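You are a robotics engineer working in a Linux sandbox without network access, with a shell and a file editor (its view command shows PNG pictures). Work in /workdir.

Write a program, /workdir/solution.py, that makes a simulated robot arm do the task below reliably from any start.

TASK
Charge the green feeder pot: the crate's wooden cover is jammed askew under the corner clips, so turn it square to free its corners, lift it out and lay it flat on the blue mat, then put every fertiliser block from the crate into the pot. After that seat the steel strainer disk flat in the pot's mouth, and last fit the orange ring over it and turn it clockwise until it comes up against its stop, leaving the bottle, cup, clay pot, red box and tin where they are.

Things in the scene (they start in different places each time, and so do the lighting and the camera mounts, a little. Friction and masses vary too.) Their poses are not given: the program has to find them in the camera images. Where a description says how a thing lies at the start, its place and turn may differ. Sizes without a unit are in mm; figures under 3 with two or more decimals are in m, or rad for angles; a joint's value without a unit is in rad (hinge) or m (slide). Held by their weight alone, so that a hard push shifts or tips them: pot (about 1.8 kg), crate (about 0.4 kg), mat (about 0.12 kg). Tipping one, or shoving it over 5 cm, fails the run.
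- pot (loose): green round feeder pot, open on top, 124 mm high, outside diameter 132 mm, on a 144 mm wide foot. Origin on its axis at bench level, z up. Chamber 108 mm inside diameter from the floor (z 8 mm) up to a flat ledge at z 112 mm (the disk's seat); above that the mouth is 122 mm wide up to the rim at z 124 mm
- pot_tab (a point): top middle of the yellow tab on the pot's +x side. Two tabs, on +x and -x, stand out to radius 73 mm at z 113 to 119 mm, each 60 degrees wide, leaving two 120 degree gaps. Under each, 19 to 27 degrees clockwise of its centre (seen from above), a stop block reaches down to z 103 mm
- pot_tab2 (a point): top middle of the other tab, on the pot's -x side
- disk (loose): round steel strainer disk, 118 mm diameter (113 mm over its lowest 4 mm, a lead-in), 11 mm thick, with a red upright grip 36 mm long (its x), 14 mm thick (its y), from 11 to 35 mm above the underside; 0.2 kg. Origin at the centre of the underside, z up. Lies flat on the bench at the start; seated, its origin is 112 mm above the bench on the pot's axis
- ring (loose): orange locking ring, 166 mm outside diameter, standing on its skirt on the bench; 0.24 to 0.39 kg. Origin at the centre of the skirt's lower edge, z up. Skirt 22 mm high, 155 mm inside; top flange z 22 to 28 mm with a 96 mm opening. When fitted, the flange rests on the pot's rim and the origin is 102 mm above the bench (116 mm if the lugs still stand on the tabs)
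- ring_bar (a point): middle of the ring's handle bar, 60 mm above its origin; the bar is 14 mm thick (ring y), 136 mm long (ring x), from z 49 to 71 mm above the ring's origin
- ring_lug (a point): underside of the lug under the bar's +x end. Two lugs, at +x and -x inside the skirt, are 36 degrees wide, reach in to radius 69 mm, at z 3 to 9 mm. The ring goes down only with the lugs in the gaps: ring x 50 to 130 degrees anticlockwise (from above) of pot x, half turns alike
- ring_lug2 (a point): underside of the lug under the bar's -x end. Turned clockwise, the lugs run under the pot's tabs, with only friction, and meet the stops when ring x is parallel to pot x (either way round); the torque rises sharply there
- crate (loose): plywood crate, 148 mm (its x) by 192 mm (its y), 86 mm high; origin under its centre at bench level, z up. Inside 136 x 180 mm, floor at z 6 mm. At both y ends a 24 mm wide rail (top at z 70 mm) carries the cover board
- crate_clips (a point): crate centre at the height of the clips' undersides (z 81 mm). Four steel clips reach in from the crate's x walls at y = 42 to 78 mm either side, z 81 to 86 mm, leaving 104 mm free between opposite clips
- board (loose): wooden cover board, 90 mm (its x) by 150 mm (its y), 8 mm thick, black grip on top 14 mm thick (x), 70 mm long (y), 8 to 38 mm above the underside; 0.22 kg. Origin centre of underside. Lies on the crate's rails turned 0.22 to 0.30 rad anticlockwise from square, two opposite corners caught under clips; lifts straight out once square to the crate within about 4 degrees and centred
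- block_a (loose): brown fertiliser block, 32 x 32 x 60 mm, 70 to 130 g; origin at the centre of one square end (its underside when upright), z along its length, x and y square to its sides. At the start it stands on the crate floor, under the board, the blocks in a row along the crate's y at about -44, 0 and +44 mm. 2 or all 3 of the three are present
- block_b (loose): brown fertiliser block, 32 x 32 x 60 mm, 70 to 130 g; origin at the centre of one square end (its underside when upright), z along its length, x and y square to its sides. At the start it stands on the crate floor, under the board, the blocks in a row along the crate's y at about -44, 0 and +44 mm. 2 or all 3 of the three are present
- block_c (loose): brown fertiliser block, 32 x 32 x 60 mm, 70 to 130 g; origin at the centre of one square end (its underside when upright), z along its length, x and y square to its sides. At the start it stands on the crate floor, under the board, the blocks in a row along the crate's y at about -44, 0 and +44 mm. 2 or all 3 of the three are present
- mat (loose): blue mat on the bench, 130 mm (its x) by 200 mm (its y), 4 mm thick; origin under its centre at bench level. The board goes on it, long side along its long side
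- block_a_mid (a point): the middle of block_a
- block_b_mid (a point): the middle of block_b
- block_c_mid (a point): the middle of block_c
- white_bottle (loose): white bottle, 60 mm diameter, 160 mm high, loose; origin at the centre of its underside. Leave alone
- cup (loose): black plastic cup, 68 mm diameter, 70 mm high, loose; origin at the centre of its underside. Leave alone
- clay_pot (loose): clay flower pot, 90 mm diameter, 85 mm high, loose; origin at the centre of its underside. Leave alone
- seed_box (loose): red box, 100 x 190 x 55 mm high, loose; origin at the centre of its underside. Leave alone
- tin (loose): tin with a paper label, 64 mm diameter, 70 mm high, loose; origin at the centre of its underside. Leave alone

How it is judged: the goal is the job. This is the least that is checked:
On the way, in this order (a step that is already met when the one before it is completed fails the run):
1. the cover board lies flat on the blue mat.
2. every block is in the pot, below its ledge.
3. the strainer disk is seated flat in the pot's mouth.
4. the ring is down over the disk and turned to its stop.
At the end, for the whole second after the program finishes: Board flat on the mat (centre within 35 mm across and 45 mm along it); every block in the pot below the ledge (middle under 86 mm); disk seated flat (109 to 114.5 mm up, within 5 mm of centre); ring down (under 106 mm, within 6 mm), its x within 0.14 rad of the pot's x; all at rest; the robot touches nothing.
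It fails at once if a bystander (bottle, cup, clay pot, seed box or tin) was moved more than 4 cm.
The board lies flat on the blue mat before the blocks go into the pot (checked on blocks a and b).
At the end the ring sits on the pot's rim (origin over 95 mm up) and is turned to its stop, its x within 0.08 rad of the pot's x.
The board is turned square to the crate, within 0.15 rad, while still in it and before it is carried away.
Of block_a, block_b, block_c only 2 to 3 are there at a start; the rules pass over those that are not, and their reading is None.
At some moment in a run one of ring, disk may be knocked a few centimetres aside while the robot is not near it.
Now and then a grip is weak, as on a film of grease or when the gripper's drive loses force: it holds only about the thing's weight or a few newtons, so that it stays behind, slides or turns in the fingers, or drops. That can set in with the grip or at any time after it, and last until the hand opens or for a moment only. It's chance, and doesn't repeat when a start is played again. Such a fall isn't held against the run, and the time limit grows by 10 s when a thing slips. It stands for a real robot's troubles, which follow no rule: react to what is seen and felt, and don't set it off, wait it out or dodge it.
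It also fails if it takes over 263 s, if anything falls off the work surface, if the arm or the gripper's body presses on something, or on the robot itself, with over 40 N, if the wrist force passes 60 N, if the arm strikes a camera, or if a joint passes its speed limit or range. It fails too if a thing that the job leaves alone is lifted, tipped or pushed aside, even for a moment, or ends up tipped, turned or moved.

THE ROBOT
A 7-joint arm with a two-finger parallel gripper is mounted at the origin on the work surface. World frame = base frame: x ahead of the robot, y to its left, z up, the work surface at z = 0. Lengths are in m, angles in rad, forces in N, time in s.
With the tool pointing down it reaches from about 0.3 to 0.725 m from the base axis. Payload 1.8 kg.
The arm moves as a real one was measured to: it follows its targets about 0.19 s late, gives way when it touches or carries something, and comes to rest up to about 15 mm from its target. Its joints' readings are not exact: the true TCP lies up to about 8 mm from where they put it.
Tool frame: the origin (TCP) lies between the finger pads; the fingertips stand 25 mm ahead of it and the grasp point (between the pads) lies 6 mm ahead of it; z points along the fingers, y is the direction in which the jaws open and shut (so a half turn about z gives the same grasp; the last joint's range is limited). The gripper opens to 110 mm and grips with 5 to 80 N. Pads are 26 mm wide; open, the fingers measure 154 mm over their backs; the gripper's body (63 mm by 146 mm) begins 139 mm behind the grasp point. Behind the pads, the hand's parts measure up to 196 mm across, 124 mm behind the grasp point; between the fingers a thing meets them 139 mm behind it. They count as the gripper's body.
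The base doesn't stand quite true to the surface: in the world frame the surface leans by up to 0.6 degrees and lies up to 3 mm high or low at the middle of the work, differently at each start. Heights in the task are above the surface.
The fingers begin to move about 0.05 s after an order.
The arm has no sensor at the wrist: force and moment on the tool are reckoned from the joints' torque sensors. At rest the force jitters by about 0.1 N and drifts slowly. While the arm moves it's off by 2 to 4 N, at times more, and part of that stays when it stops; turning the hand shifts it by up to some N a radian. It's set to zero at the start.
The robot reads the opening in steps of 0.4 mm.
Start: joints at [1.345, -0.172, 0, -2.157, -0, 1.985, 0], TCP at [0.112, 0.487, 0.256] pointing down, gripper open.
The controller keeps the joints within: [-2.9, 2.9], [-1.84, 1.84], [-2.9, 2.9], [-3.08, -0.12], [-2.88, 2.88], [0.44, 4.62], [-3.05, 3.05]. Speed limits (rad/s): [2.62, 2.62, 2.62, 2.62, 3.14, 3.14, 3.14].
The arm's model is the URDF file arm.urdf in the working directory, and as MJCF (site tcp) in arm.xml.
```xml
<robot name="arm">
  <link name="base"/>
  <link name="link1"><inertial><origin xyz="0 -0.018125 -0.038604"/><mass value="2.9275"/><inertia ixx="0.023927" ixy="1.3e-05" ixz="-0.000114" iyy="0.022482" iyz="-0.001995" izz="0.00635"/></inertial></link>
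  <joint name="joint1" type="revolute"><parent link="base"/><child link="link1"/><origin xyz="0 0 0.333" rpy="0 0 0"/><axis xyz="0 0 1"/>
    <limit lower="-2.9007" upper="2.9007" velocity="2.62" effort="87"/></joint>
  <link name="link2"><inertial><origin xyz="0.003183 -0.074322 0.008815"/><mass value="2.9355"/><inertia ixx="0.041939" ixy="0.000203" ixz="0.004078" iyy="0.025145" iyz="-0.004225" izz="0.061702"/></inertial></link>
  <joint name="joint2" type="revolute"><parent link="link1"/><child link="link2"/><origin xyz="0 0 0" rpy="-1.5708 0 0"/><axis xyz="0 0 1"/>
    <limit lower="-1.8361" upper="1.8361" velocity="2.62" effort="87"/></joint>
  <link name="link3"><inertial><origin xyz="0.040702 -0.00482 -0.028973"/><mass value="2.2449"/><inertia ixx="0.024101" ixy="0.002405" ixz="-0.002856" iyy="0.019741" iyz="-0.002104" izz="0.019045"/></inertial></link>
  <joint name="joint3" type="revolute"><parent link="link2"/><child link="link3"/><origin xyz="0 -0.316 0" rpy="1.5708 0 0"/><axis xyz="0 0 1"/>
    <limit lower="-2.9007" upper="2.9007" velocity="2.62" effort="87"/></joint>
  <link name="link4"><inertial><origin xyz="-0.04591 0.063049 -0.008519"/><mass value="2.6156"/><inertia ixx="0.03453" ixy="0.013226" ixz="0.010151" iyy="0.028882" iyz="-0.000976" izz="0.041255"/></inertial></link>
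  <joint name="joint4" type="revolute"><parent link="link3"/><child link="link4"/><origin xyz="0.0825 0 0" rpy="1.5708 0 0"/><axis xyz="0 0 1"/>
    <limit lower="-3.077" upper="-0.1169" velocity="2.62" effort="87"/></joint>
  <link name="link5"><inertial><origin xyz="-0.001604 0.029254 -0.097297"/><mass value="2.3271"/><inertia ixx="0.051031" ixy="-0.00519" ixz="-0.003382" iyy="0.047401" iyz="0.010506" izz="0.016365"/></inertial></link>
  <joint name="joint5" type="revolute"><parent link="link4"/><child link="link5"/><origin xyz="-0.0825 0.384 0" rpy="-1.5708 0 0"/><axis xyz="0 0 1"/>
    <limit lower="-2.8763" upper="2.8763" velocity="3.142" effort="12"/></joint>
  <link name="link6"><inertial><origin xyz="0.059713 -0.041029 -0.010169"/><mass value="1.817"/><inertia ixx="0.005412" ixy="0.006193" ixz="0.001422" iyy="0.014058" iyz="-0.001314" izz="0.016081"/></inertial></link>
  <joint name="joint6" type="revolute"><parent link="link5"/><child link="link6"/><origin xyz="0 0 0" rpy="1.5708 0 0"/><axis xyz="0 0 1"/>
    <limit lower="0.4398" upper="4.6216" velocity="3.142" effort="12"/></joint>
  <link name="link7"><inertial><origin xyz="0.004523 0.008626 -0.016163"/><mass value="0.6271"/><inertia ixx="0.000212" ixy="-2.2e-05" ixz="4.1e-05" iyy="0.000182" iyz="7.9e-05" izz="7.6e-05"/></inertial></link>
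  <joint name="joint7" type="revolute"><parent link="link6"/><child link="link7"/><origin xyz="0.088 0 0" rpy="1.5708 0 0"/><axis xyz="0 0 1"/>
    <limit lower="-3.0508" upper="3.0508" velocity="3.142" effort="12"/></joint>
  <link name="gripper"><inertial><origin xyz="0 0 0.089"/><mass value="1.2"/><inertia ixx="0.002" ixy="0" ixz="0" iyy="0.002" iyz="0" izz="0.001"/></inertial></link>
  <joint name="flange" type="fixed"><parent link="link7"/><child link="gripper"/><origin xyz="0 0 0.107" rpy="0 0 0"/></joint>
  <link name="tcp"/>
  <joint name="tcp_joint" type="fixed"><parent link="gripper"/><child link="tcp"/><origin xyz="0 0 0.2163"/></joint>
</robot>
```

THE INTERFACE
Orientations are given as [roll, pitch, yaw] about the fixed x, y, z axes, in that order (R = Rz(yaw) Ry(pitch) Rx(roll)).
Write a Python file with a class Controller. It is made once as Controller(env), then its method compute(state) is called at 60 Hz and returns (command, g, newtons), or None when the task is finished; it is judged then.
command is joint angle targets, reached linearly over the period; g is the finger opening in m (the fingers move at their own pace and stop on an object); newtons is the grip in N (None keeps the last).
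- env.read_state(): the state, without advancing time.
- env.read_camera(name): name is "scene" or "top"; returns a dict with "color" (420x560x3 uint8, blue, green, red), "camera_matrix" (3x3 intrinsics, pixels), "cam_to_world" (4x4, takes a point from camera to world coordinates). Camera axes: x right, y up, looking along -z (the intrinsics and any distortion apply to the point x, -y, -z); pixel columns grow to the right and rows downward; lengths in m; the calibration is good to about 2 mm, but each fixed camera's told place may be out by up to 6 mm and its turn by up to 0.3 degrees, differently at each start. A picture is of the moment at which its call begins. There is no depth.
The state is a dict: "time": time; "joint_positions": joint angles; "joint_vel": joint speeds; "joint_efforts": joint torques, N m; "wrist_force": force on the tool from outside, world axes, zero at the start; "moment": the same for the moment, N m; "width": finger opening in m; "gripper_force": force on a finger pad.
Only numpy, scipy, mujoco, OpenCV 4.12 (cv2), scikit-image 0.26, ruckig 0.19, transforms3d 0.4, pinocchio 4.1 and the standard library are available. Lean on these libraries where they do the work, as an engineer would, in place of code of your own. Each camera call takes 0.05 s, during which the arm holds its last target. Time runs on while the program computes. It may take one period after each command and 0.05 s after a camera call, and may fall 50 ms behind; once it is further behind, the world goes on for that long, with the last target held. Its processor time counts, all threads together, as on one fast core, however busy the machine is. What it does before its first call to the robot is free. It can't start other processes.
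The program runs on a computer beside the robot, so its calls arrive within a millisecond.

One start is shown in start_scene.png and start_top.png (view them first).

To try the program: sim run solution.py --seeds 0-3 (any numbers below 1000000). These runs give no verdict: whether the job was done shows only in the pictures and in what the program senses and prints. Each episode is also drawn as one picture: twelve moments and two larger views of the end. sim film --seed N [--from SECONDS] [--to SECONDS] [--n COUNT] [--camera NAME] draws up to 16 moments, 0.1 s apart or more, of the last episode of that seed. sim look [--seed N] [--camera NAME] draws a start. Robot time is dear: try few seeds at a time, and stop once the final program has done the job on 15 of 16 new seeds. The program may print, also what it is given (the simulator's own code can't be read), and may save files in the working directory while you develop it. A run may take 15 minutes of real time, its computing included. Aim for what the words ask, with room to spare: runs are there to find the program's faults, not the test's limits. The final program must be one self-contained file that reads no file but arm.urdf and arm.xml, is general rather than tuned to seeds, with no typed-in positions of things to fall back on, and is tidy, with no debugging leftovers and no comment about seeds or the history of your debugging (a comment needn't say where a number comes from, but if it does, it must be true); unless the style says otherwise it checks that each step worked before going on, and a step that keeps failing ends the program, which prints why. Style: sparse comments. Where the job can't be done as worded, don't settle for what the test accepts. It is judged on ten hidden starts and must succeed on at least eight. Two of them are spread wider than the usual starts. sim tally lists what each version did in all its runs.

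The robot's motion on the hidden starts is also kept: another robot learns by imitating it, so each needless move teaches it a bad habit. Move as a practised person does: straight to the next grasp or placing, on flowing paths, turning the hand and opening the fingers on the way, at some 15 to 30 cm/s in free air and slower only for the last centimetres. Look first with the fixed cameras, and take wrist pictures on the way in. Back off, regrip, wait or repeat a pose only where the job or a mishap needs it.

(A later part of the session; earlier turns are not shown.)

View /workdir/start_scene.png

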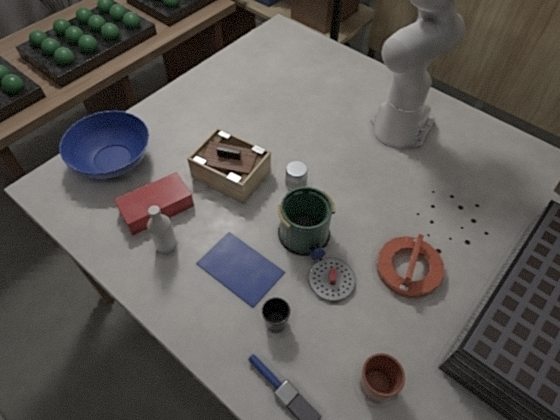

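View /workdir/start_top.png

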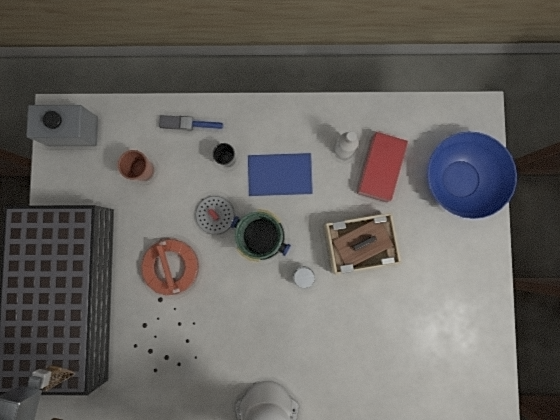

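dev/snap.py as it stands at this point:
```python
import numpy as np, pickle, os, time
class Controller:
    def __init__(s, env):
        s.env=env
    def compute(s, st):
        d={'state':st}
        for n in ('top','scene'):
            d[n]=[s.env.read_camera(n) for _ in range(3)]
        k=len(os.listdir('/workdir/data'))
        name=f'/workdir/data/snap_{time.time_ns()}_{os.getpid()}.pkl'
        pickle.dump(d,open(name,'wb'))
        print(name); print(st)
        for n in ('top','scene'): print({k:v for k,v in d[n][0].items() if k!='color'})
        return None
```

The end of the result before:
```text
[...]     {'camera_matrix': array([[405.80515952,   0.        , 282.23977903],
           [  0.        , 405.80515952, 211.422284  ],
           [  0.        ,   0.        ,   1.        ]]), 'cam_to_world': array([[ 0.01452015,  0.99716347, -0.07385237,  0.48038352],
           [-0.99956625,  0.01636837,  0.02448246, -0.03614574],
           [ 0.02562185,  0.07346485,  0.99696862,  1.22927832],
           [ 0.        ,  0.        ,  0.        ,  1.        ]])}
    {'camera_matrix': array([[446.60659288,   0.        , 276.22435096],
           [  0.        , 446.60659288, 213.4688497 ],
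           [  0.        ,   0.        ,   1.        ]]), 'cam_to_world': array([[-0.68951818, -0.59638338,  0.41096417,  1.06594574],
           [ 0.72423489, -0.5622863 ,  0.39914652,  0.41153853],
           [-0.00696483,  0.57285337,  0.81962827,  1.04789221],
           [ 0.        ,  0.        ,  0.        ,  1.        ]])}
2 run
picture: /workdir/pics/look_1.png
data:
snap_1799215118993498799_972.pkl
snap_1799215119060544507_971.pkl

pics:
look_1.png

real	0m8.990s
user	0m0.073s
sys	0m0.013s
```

```bash
cd /workdir; rm data/*; for s in $(seq 0 23); do sim run dev/snap.py --seeds $s >/tmp/o.txt; mv data/snap_*.pkl data/s$s.pkl; done; python - <<'E'
import pickle,cv2,numpy as np
for k in range(2):
    ims=[pickle.load(open(f'/workdir/data/s{s}.pkl','rb'))['top'][0]['color'][60:380,40:540] for s in range(12*k,12*k+12)]
    cv2.imwrite(f'/tmp/m{k}.png',np.vstack([np.hstack(ims[i:i+3]) for i in range(0,12,3)]))
ims=[pickle.load(open(f'/workdir/data/s{s}.pkl','rb'))['scene'][0]['color'][60:400,40:540] for s in range(12)]
cv2.imwrite(f'/tmp/m2.png',np.vstack([np.hstack(ims[i:i+3]) for i in range(0,12,3)]))
E
```

View /tmp/m0.png

View /tmp/m1.png

View /tmp/m2.png

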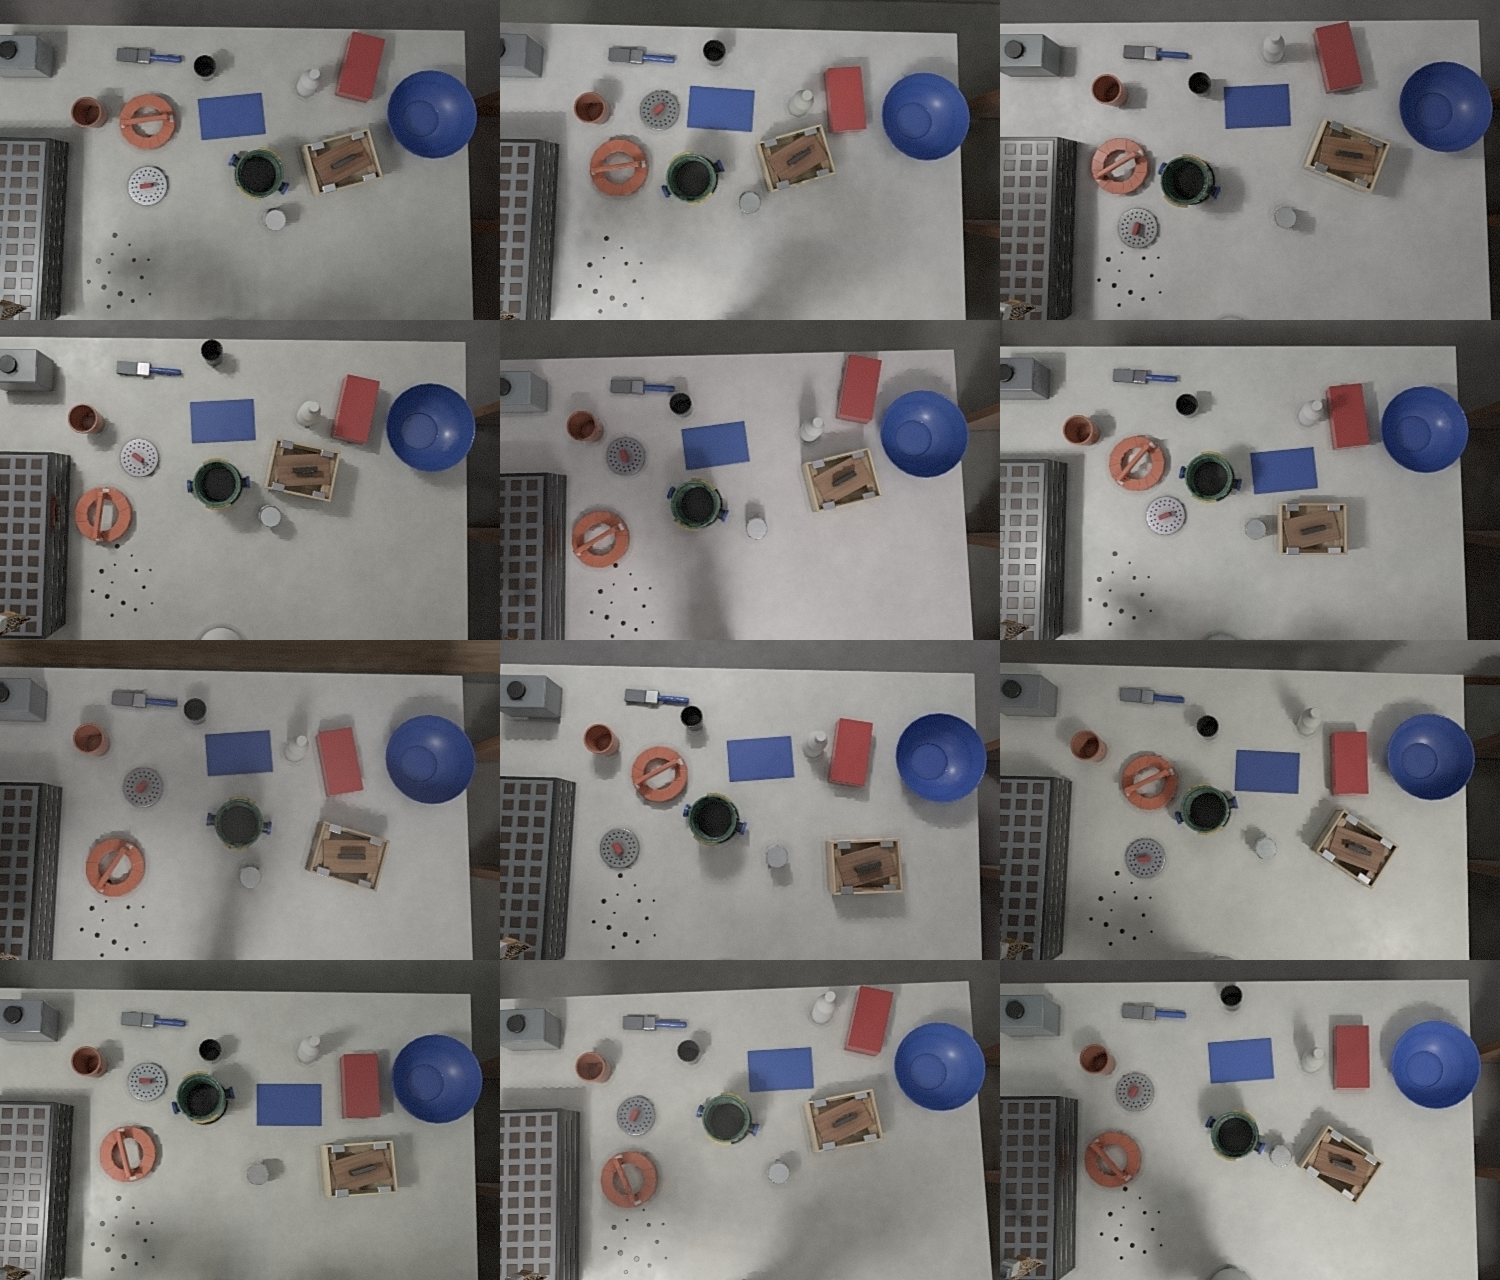

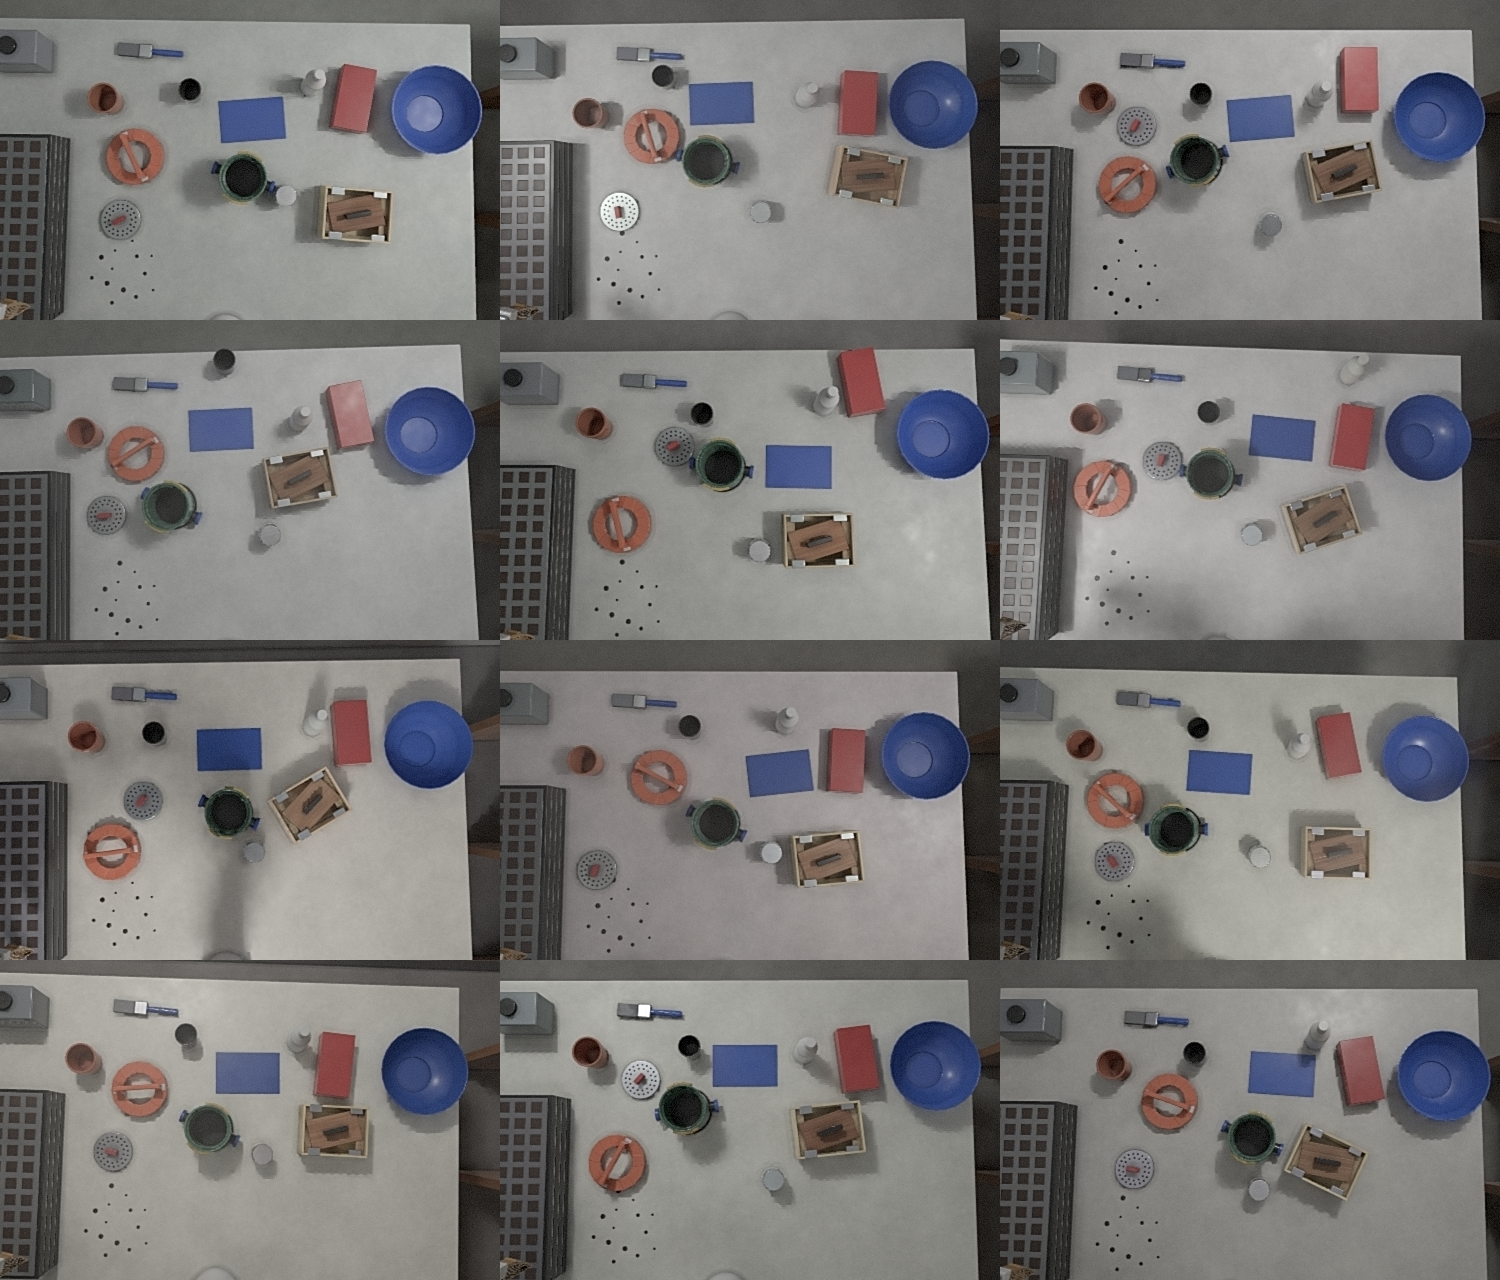

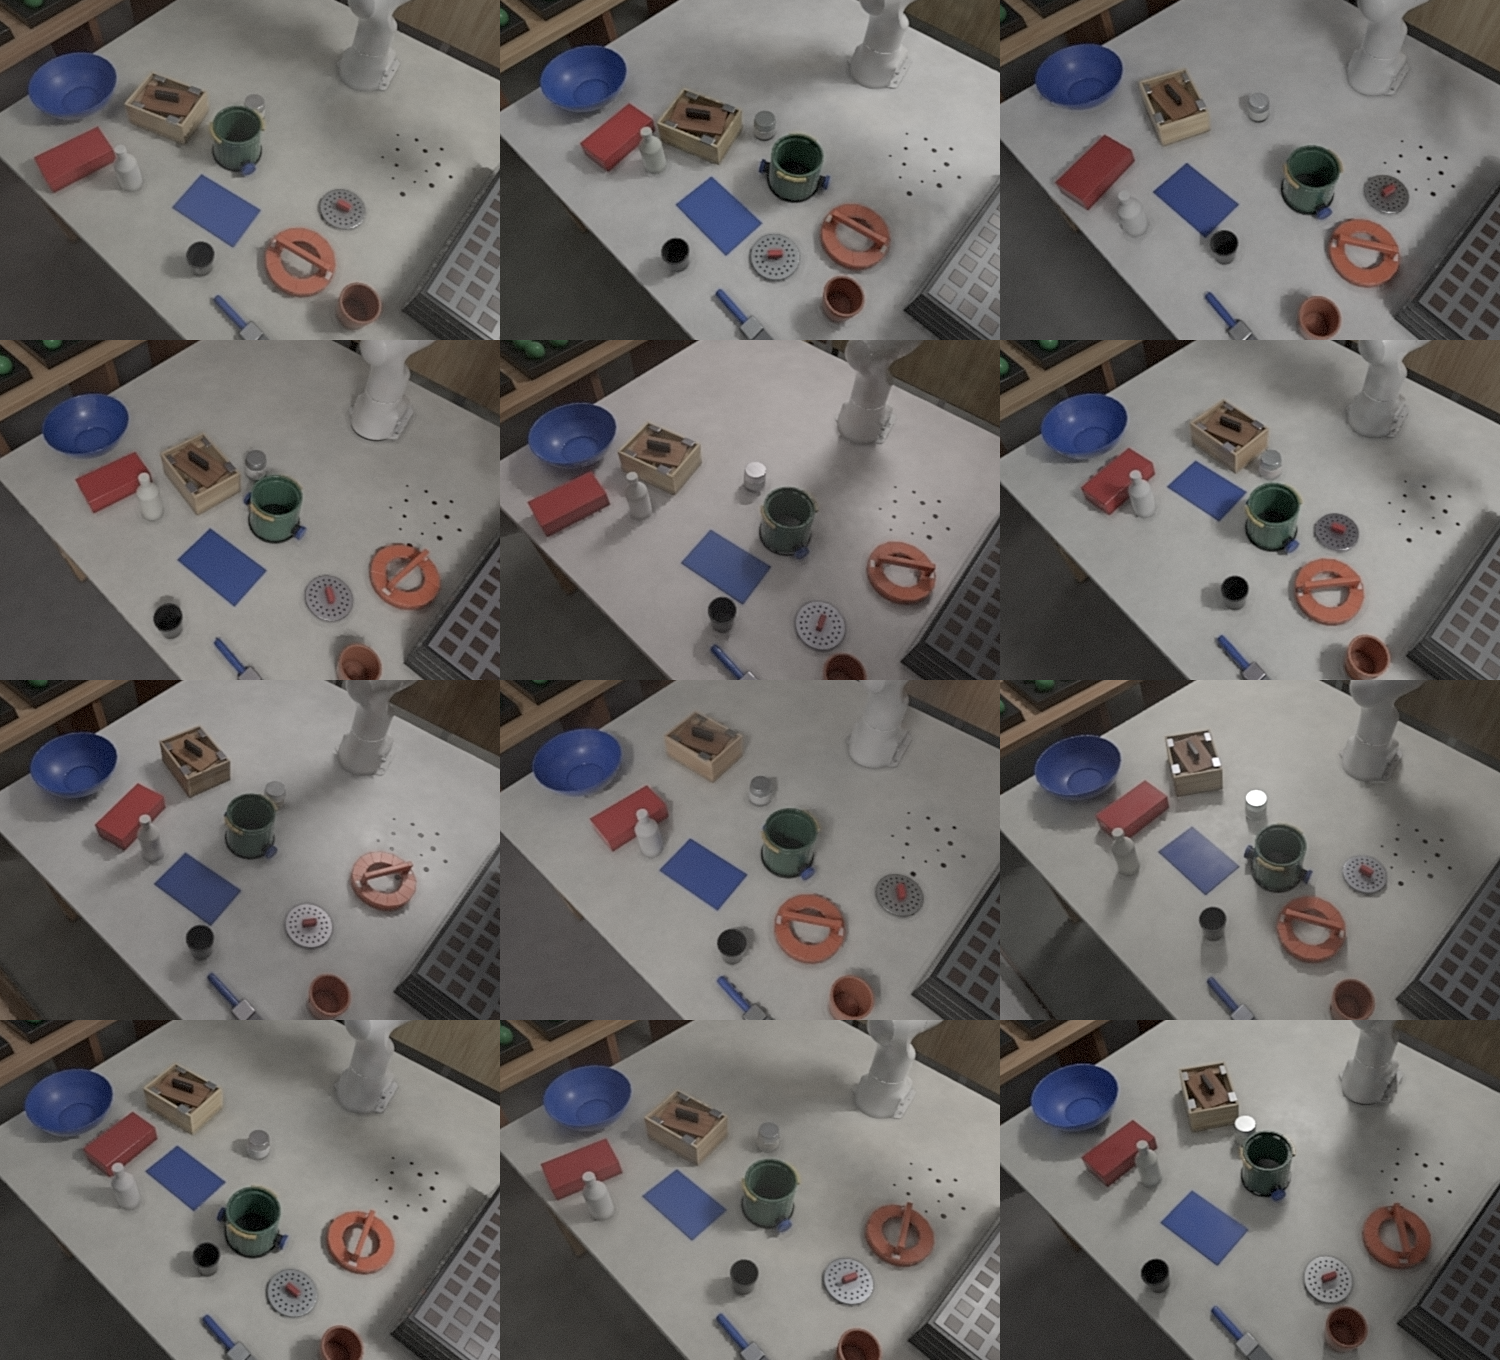

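```bash
cd /workdir; cat > dev/probe.py <<'E'
import numpy as np, pickle, mujoco
from scipy.spatial.transform import Rotation as Rot
m=mujoco.MjModel.from_xml_path('arm.xml'); d=mujoco.MjData(m)
def fk(q):
    d.qpos[:]=q; mujoco.mj_kinematics(m,d); mujoco.mj_comPos(m,d)
    J=np.zeros((6,7)); mujoco.mj_jacSite(m,d,J[:3],J[3:],0)
    return d.site_xpos[0].copy(), d.site_xmat[0].reshape(3,3).copy(), J
def ik(p,yaw,q):
    R=Rot.from_euler('xyz',[np.pi,0,yaw]).as_matrix(); q=q.copy(); k=[0,1,3,4,5,6]
    for _ in range(4):
        pp,RR,J=fk(q); e=np.r_[p-pp,Rot.from_matrix(R@RR.T).as_rotvec()]
        q[k]+=np.linalg.solve(J[:,k],e)
    return q
class Controller:
    def __init__(s, env):
        s.env=env; s.g=s.run(); s.log=[]; s.pics=[]
    def compute(s, st):
        s.st=st
        c=next(s.g,None)
        if c is None: pickle.dump((s.log,s.pics),open('data/probe.pkl','wb'))
        else: s.log.append((st,c[0].copy()))
        return c
    def run(s):
        q=s.st['joint_positions'].copy(); p,R,_=fk(q); x=np.r_[p,np.arctan2(R[1,0],R[0,0])]; print(x,R)
        for tgt,T,w in [([.45,-.25,.2,0],3.5,.11),([.45,-.25,.2,-1.57],1.5,.05),([.65,0,.2,0.9],2.5,.11),([.65,0,.2,2.4],1.5,.11),([.65,0,.06,2.4],1.2,.05),([.65,0,.22,2.4],1.2,.05),([.5,.05,.2,1.57],1.5,.03),([.505,.05,.2,1.57],.5,.03),([.51,.05,.2,1.57],.5,.03),([.51,.055,.2,1.57],.5,.03),([.51,.055,.19,1.57],1,.03),([.4,.3,.15,0],2,.0)]:
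            tgt=np.array(tgt); n=int(T*60)
            for i in range(1,n+1):
                u=i/n; u=u**3*(10-15*u+6*u*u); y=x+(tgt-x)*u
                q=ik(y[:3],y[3],q); yield q,w,20
            x=tgt
            for i in range(50): yield q,w,20
            s.pics.append((s.st,s.env.read_camera('top'),s.env.read_camera('scene')))
            yield q,w,20
E
time sim run dev/probe.py --seeds 0; ls pics
```

```text
seed 0: ran (30.1 s)
  peaks (forces smoothed over 0.04 s; joint_speed as a share of its limit): {'wrist_N': 1.42, 'joint_speed': 0.62}
  printed:
    [0.11207247 0.48761922 0.25649365 1.34486866] [[ 2.24010441e-01  9.74586725e-01  1.95089428e-04]
     [ 9.74586234e-01 -2.24010524e-01  9.78125797e-04]
     [ 9.96970502e-04 -2.89789202e-05 -9.99999503e-01]]
seed 0 drawn, picture: /workdir/pics/film_27_0.png
1 run
film_27_0.png
look_1.png

real	1m9.933s
user	0m0.055s
sys	0m0.028s
```

```bash
cd /workdir; cat > dev/a1.py <<'E'
import pickle,cv2,numpy as np,sys
sys.path.insert(0,'dev'); from probe import *
np.set_printoptions(precision=4,suppress=True,linewidth=200)
log,pics=pickle.load(open('data/probe.pkl','rb'))
def proj(c,P):
    T=np.linalg.inv(c['cam_to_world']); x=(P@T[:3,:3].T+T[:3,3])*[1,-1,-1]; u=x@c['camera_matrix'].T; return u[...,:2]/u[...,2:]
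rows=[]
for st,t,s in pics:
    p,R,_=fk(st['joint_positions']); r=[]
    for c in (t,s):
        u=proj(c,p); im=cv2.getRectSubPix(c['color'],(130,130),(float(u[0]),float(u[1]-20))); im=cv2.resize(im,None,fx=3,fy=3,interpolation=cv2.INTER_CUBIC)
        cv2.circle(im,(195,255),2,(0,255,0),-1); r.append(im)
    rows.append(np.hstack(r))
    i=[k for k,l in enumerate(log) if l[0]['time']<=st['time']][-1]; qc=log[i][1]
    print(p,(p-fk(qc)[0])*1000,(st['joint_positions']-qc)*1000,st['wrist_force'],st['width'])
for k in range(2): cv2.imwrite(f'/tmp/p{k}.png',np.vstack([np.hstack(rows[6*k+i:6*k+i+2]) for i in (0,2,4)]))
try:
    import matplotlib; print('mpl')
except Exception as e: print(e)
E
python dev/a1.py
```

View /tmp/p0.png

View /tmp/p1.png

View /workdir/pics/film_27_0.png

```text
[ 0.4471 -0.2473  0.1975] [-2.8643  2.6597 -2.4734] [ 17.0858  -9.6267 -15.7079 -18.0527   0.0165   9.7429 -16.2225] [ 2.0991 -3.7271 -1.4971] 0.109956
[ 0.4474 -0.2469  0.1975] [-2.6485  3.0567 -2.4897] [ 17.0123  -9.5912 -14.7241 -18.0503   0.0208   9.7439 -15.645 ] [-1.3259 -8.3394 -1.4746] 0.050116
[0.6493 0.0002 0.1973] [-0.7162  0.1977 -2.6527] [ -3.5097 -13.7305   3.7681 -30.2541  -0.0377  30.4339  15.1743] [ 0.8449 -2.4822 -0.1179] 0.109956
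[0.6478 0.0002 0.1968] [-2.2006  0.1993 -3.1655] [ -3.5028 -13.5852   3.7645 -30.2587  -0.0416  25.8948  15.3451] [-4.9285 -0.96   -1.1742] 0.109956
[0.6477 0.0004 0.0568] [-2.3237  0.3504 -3.2396] [ -3.516   10.7721   3.7648  12.2445  -0.0693 -17.5262  15.0113] [-6.3211 -1.3435 -0.1716] 0.050116
[0.6517 0.0002 0.2166] [ 1.7264  0.1751 -3.3589] [ -3.5104  -0.8722   3.7683 -11.8922  -0.0378  19.4223  14.9181] [-5.3817 -1.1095 -0.7286] 0.050116
[0.5032 0.0487 0.197 ] [ 3.1679 -1.2866 -3.0231] [ -6.8266  29.2664   3.763   29.5989   0.0275 -20.2731 -18.9594] [-0.5203 -0.0178 -1.2302] 0.02992
[0.5043 0.0488 0.1973] [-0.707  -1.1742 -2.7391] [ -5.8414  14.6389   3.7658  13.0917   0.0235 -14.91   -17.9507] [-0.9747  0.9499 -0.5344] 0.02992
[0.5054 0.0489 0.1975] [-4.5994 -1.0702 -2.4553] [ -4.8858   0.0509   3.7653  -3.5539   0.0209  -9.4271 -16.9922] [-1.221   2.0126 -1.464 ] 0.02992
[0.5052 0.0521 0.1976] [-4.8001 -2.913  -2.424 ] [ -8.3625  -1.4496   3.767   -5.271    0.0194  -8.859  -19.8444] [-1.9648 -0.6377 -0.6124] 0.02992
[0.5081 0.0524 0.1908] [-1.8585 -2.6034  0.7874] [ -8.3628   3.7023   3.7623   9.4163   0.0203 -18.4063 -19.7949] [-2.5784  0.3169 -0.2822] 0.02992
[0.3974 0.2956 0.15  ] [-2.5742 -4.3567 -0.041 ] [ -7.5729  -4.0381   3.745   -2.0298   0.0193 -13.5465 -19.2635] [ 3.2084 -4.2361 -0.2433] 0.000374
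No module named 'matplotlib'
```

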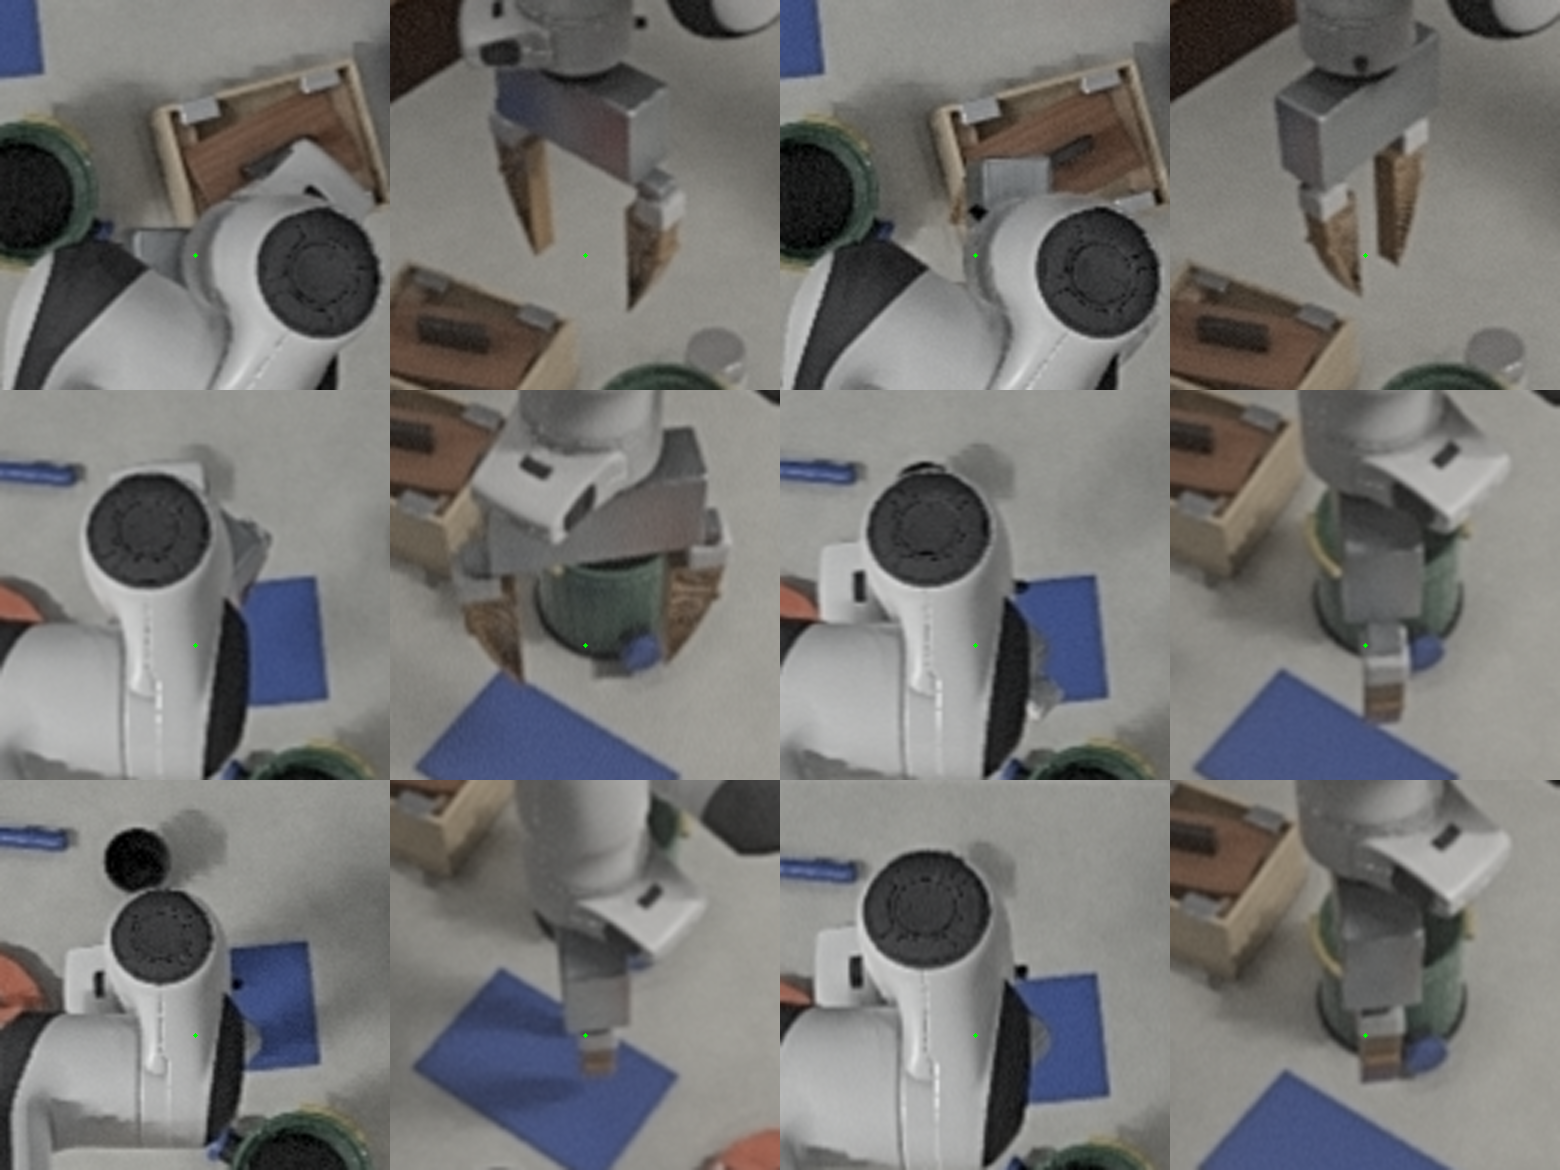

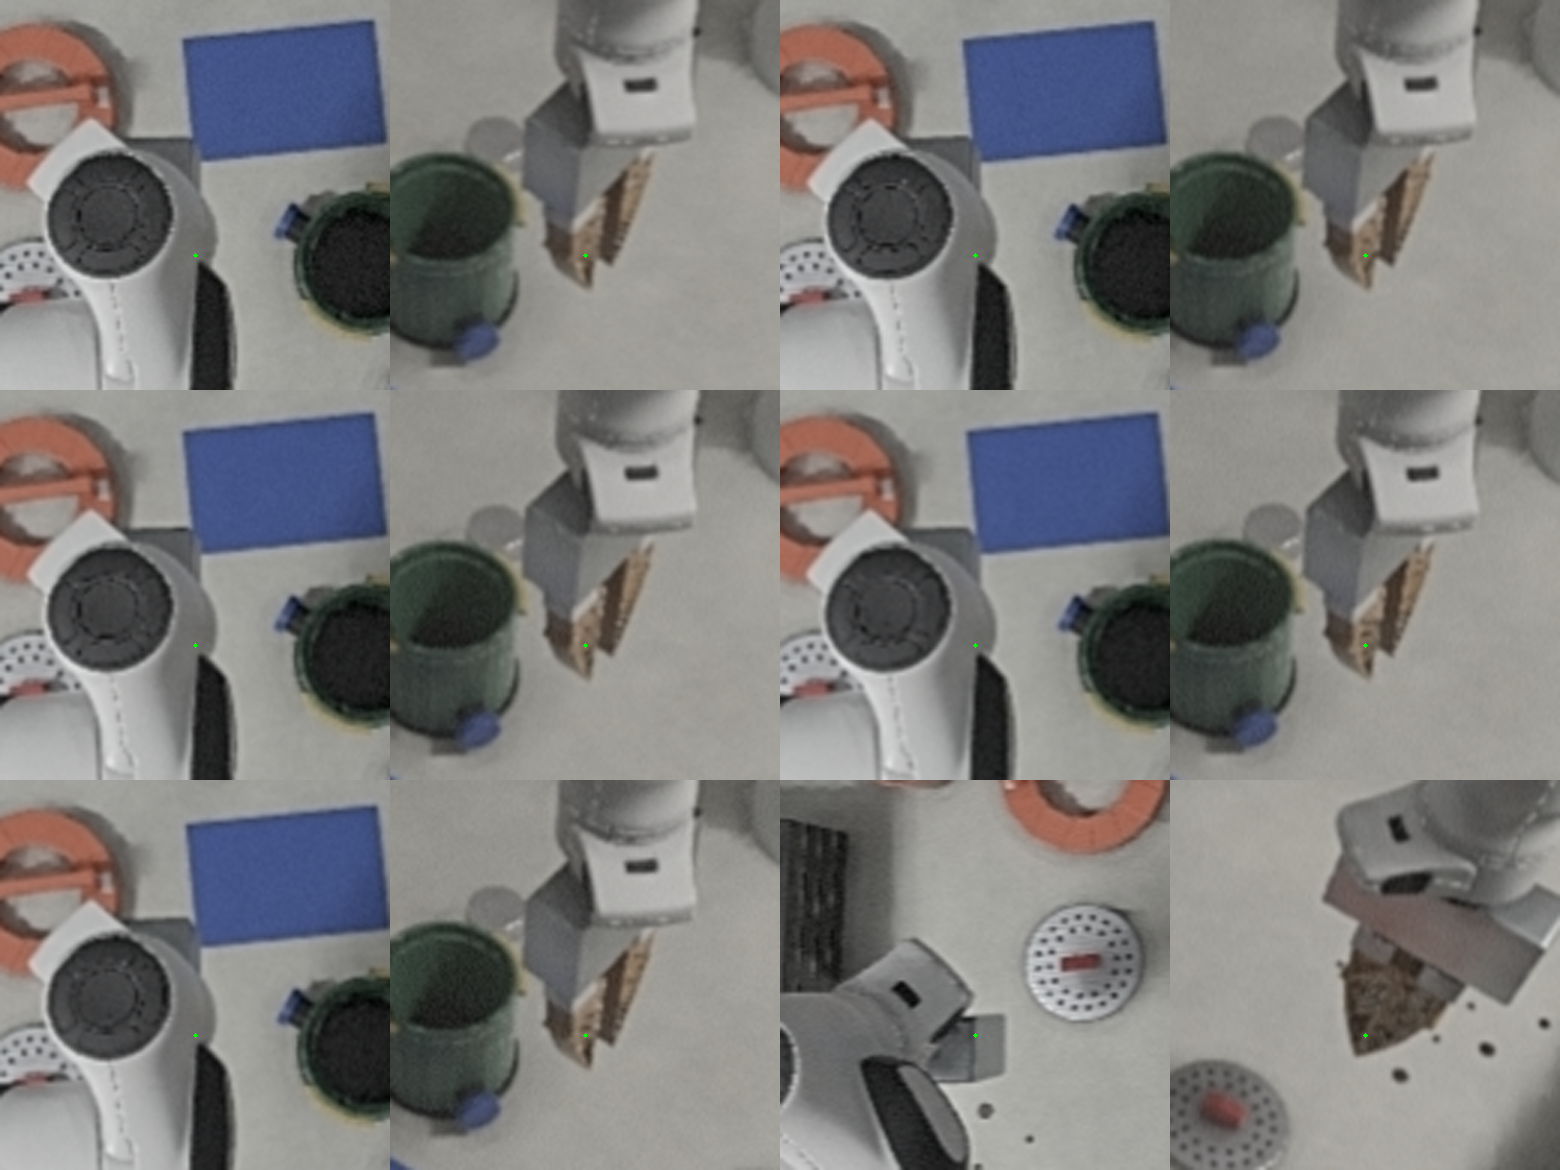

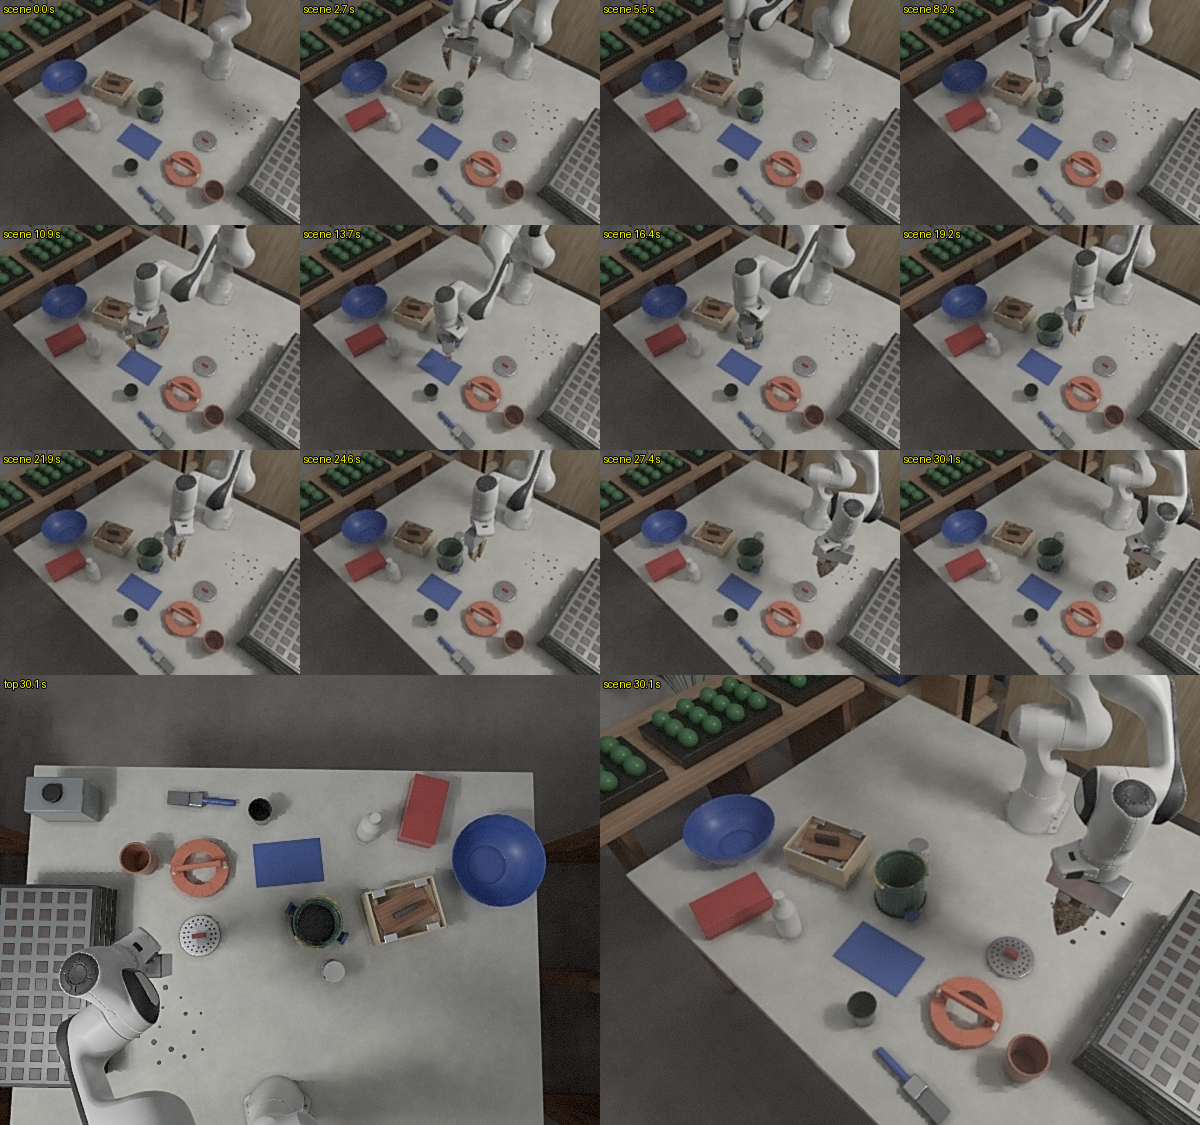

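```bash
cd /workdir; cat > dev/plot.py <<'E'
import cv2,numpy as np
COL=[(200,0,0),(0,140,0),(0,0,220),(160,0,160),(0,150,200),(120,120,0),(0,0,0)]
def plot(fn,t,panels,W=1500,H=170,marks=()):
    out=[]
    for name,Y in panels:
        Y=np.asarray(Y,float).reshape(len(t),-1); im=np.full((H,W,3),255,np.uint8)
        lo,hi=np.nanmin(Y),np.nanmax(Y); hi+=1e-9
        X=lambda a:60+(a-t[0])/(t[-1]-t[0])*(W-70); Z=lambda y:H-8-(y-lo)/(hi-lo)*(H-16)
        for s in np.arange(np.ceil(t[0]),t[-1],1 if t[-1]-t[0]<35 else 5):
            cv2.line(im,(int(X(s)),0),(int(X(s)),H),(225,225,225)); cv2.putText(im,f'{s:.0f}',(int(X(s)),H-2),0,.35,(90,90,90))
        cv2.line(im,(60,int(np.clip(Z(0),-5,H+5))),(W,int(np.clip(Z(0),-5,H+5))),(170,170,170))
        for k in range(Y.shape[1]): cv2.polylines(im,[np.int32(np.c_[X(t),Z(np.nan_to_num(Y[:,k]))])],False,COL[k%7],1,cv2.LINE_AA)
        cv2.putText(im,f'{hi:.3g}',(0,12),0,.4,0); cv2.putText(im,f'{lo:.3g}',(0,H-5),0,.4,0); cv2.putText(im,name,(0,H//2),0,.45,(0,0,0)); im[-1]=0
        out.append(im)
    cv2.imwrite(fn,np.vstack(out))
E
cat > dev/a2.py <<'E'
import pickle,cv2,numpy as np,sys
sys.path.insert(0,'dev'); from probe import *; from plot import plot
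from scipy.signal import savgol_filter
np.set_printoptions(precision=3,suppress=True,linewidth=200)
log,pics=pickle.load(open('data/probe.pkl','rb'))
g=lambda k:np.array([l[0][k] for l in log])
t=g('time');q=g('joint_positions');v=g('joint_vel');tau=g('joint_efforts');qc=np.array([l[1] for l in log])
print(np.unique(np.round(np.diff(t),4),return_counts=True))
a=np.gradient(savgol_filter(v,7,2,axis=0),t,axis=0)
Js=[];ID=[];G=[]
for i in range(len(t)):
    Js.append(fk(q[i])[2]); d.qvel[:]=v[i]; d.qacc[:]=a[i]; mujoco.mj_inverse(m,d); x=d.qfrc_inverse.copy(); d.qvel[:]=0;d.qacc[:]=0; mujoco.mj_inverse(m,d); G.append(d.qfrc_inverse.copy()); ID.append(x-G[-1])
Js=np.array(Js);ID=np.array(ID);G=np.array(G)
Kq=np.array([40,30,50,25,35,25,10.]);Kd=np.array([4,6,5,5,3,2,1.])
for off in (0,0.2163):
  Jf=Js.copy()
  Jf[:,:3]+=np.cross(Js[:,3:].transpose(0,2,1),[0,0,off]).transpose(0,2,1)
  for dl in (1,2,3,4,5,6):
    e=np.array([np.interp(t-dl/60,t,qc[:,j]) for j in range(7)]).T-q
    rows=[];y=[]
    for j in (0,1,3,5,6):
        k=np.abs(v[:,j])>.03; n=k.sum(); A=np.zeros((n,7*4+4))
        A[:,j]=e[k,j];A[:,7+j]=-v[k,j];A[:,14+j]=-np.sign(v[k,j]);A[:,21+j]=1
        for c,(s,x) in enumerate([(slice(0,3),e),(slice(3,6),e),(slice(0,3),-v),(slice(3,6),-v)]):
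            A[:,28+c]=np.einsum('ni,nij,nj->n',Jf[k][:,s,j],Jf[k][:,s],x[k])
        rows.append(A);y.append(ID[k,j])
    A=np.vstack(rows);y=np.concatenate(y)
    kk=np.r_[0:28,29:32]
    x=np.linalg.lstsq(A[:,kk],y-750*A[:,28],rcond=None)[0]; print(off,dl,np.std(A[:,kk]@x+750*A[:,28]-y))
    if dl in(1,3): print(x[:28].reshape(4,7),x[28:])
P=np.array([fk(x)[0] for x in q]);Pc=np.array([fk(x)[0] for x in qc])
plot('/tmp/pl.png',t,[('qerr',(q-qc)),('v',v),('perr',P-Pc),('F',g('wrist_force')),('M',g('moment')),('tau-G',tau-G),('w',g('width'))])
E
python dev/a2.py
```

View /tmp/pl.png

```text
(array([0.017, 0.017, 0.117]), array([ 552, 1092,   11]))
0 1 1.2210226243935798
[[-82.604  -5.912   0.    -46.38   -0.     74.662  -6.589]
 [-15.686  -3.601  -0.     -8.468  -0.     14.569  -1.152]
 [ -0.445   0.824   0.     -0.351  -0.      1.754   0.052]
 [ -0.053   1.45    0.     -1.147   0.      0.084  -0.002]] [ 10.283 139.297   1.879]
0 2 1.060672735804836
0 3 0.9161226264393735
[[-61.614   1.043  -0.    -32.785  -0.     86.402  -5.779]
 [-10.029  -1.372  -0.     -3.913  -0.     13.656  -0.795]
 [ -0.32    0.801   0.     -0.097  -0.      2.057   0.086]
 [  0.02    1.389   0.     -1.      0.      0.235  -0.004]] [ 11.967 116.391   1.818]
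0 4 0.790761554828944
0 5 0.6891825238653817
0 6 0.6167440817949635
0.2163 1 0.995257251887026
[[-85.242 -35.509  -0.    -11.039  -0.     36.802  -8.563]
 [-16.28   -8.392   0.     -2.05    0.      6.871  -1.568]
 [ -0.352   1.066  -0.      0.711   0.      0.735   0.069]
 [ -0.253   1.366   0.     -1.059   0.     -0.041  -0.003]] [ 12.565 136.13    2.349]
0.2163 2 0.840468475582239
0.2163 3 0.697881101673169
[[-62.781 -26.895  -0.      1.36   -0.     36.057  -9.058]
 [-10.421  -4.794  -0.      1.148  -0.      5.408  -1.386]
 [ -0.21    1.057   0.      0.866  -0.      0.784   0.134]
 [ -0.159   1.348   0.     -0.939   0.     -0.008  -0.006]] [ 17.061 113.53    2.699]
0.2163 4 0.5701681859154721
0.2163 5 0.4621508011242934
0.2163 6 0.3863148759249253
```

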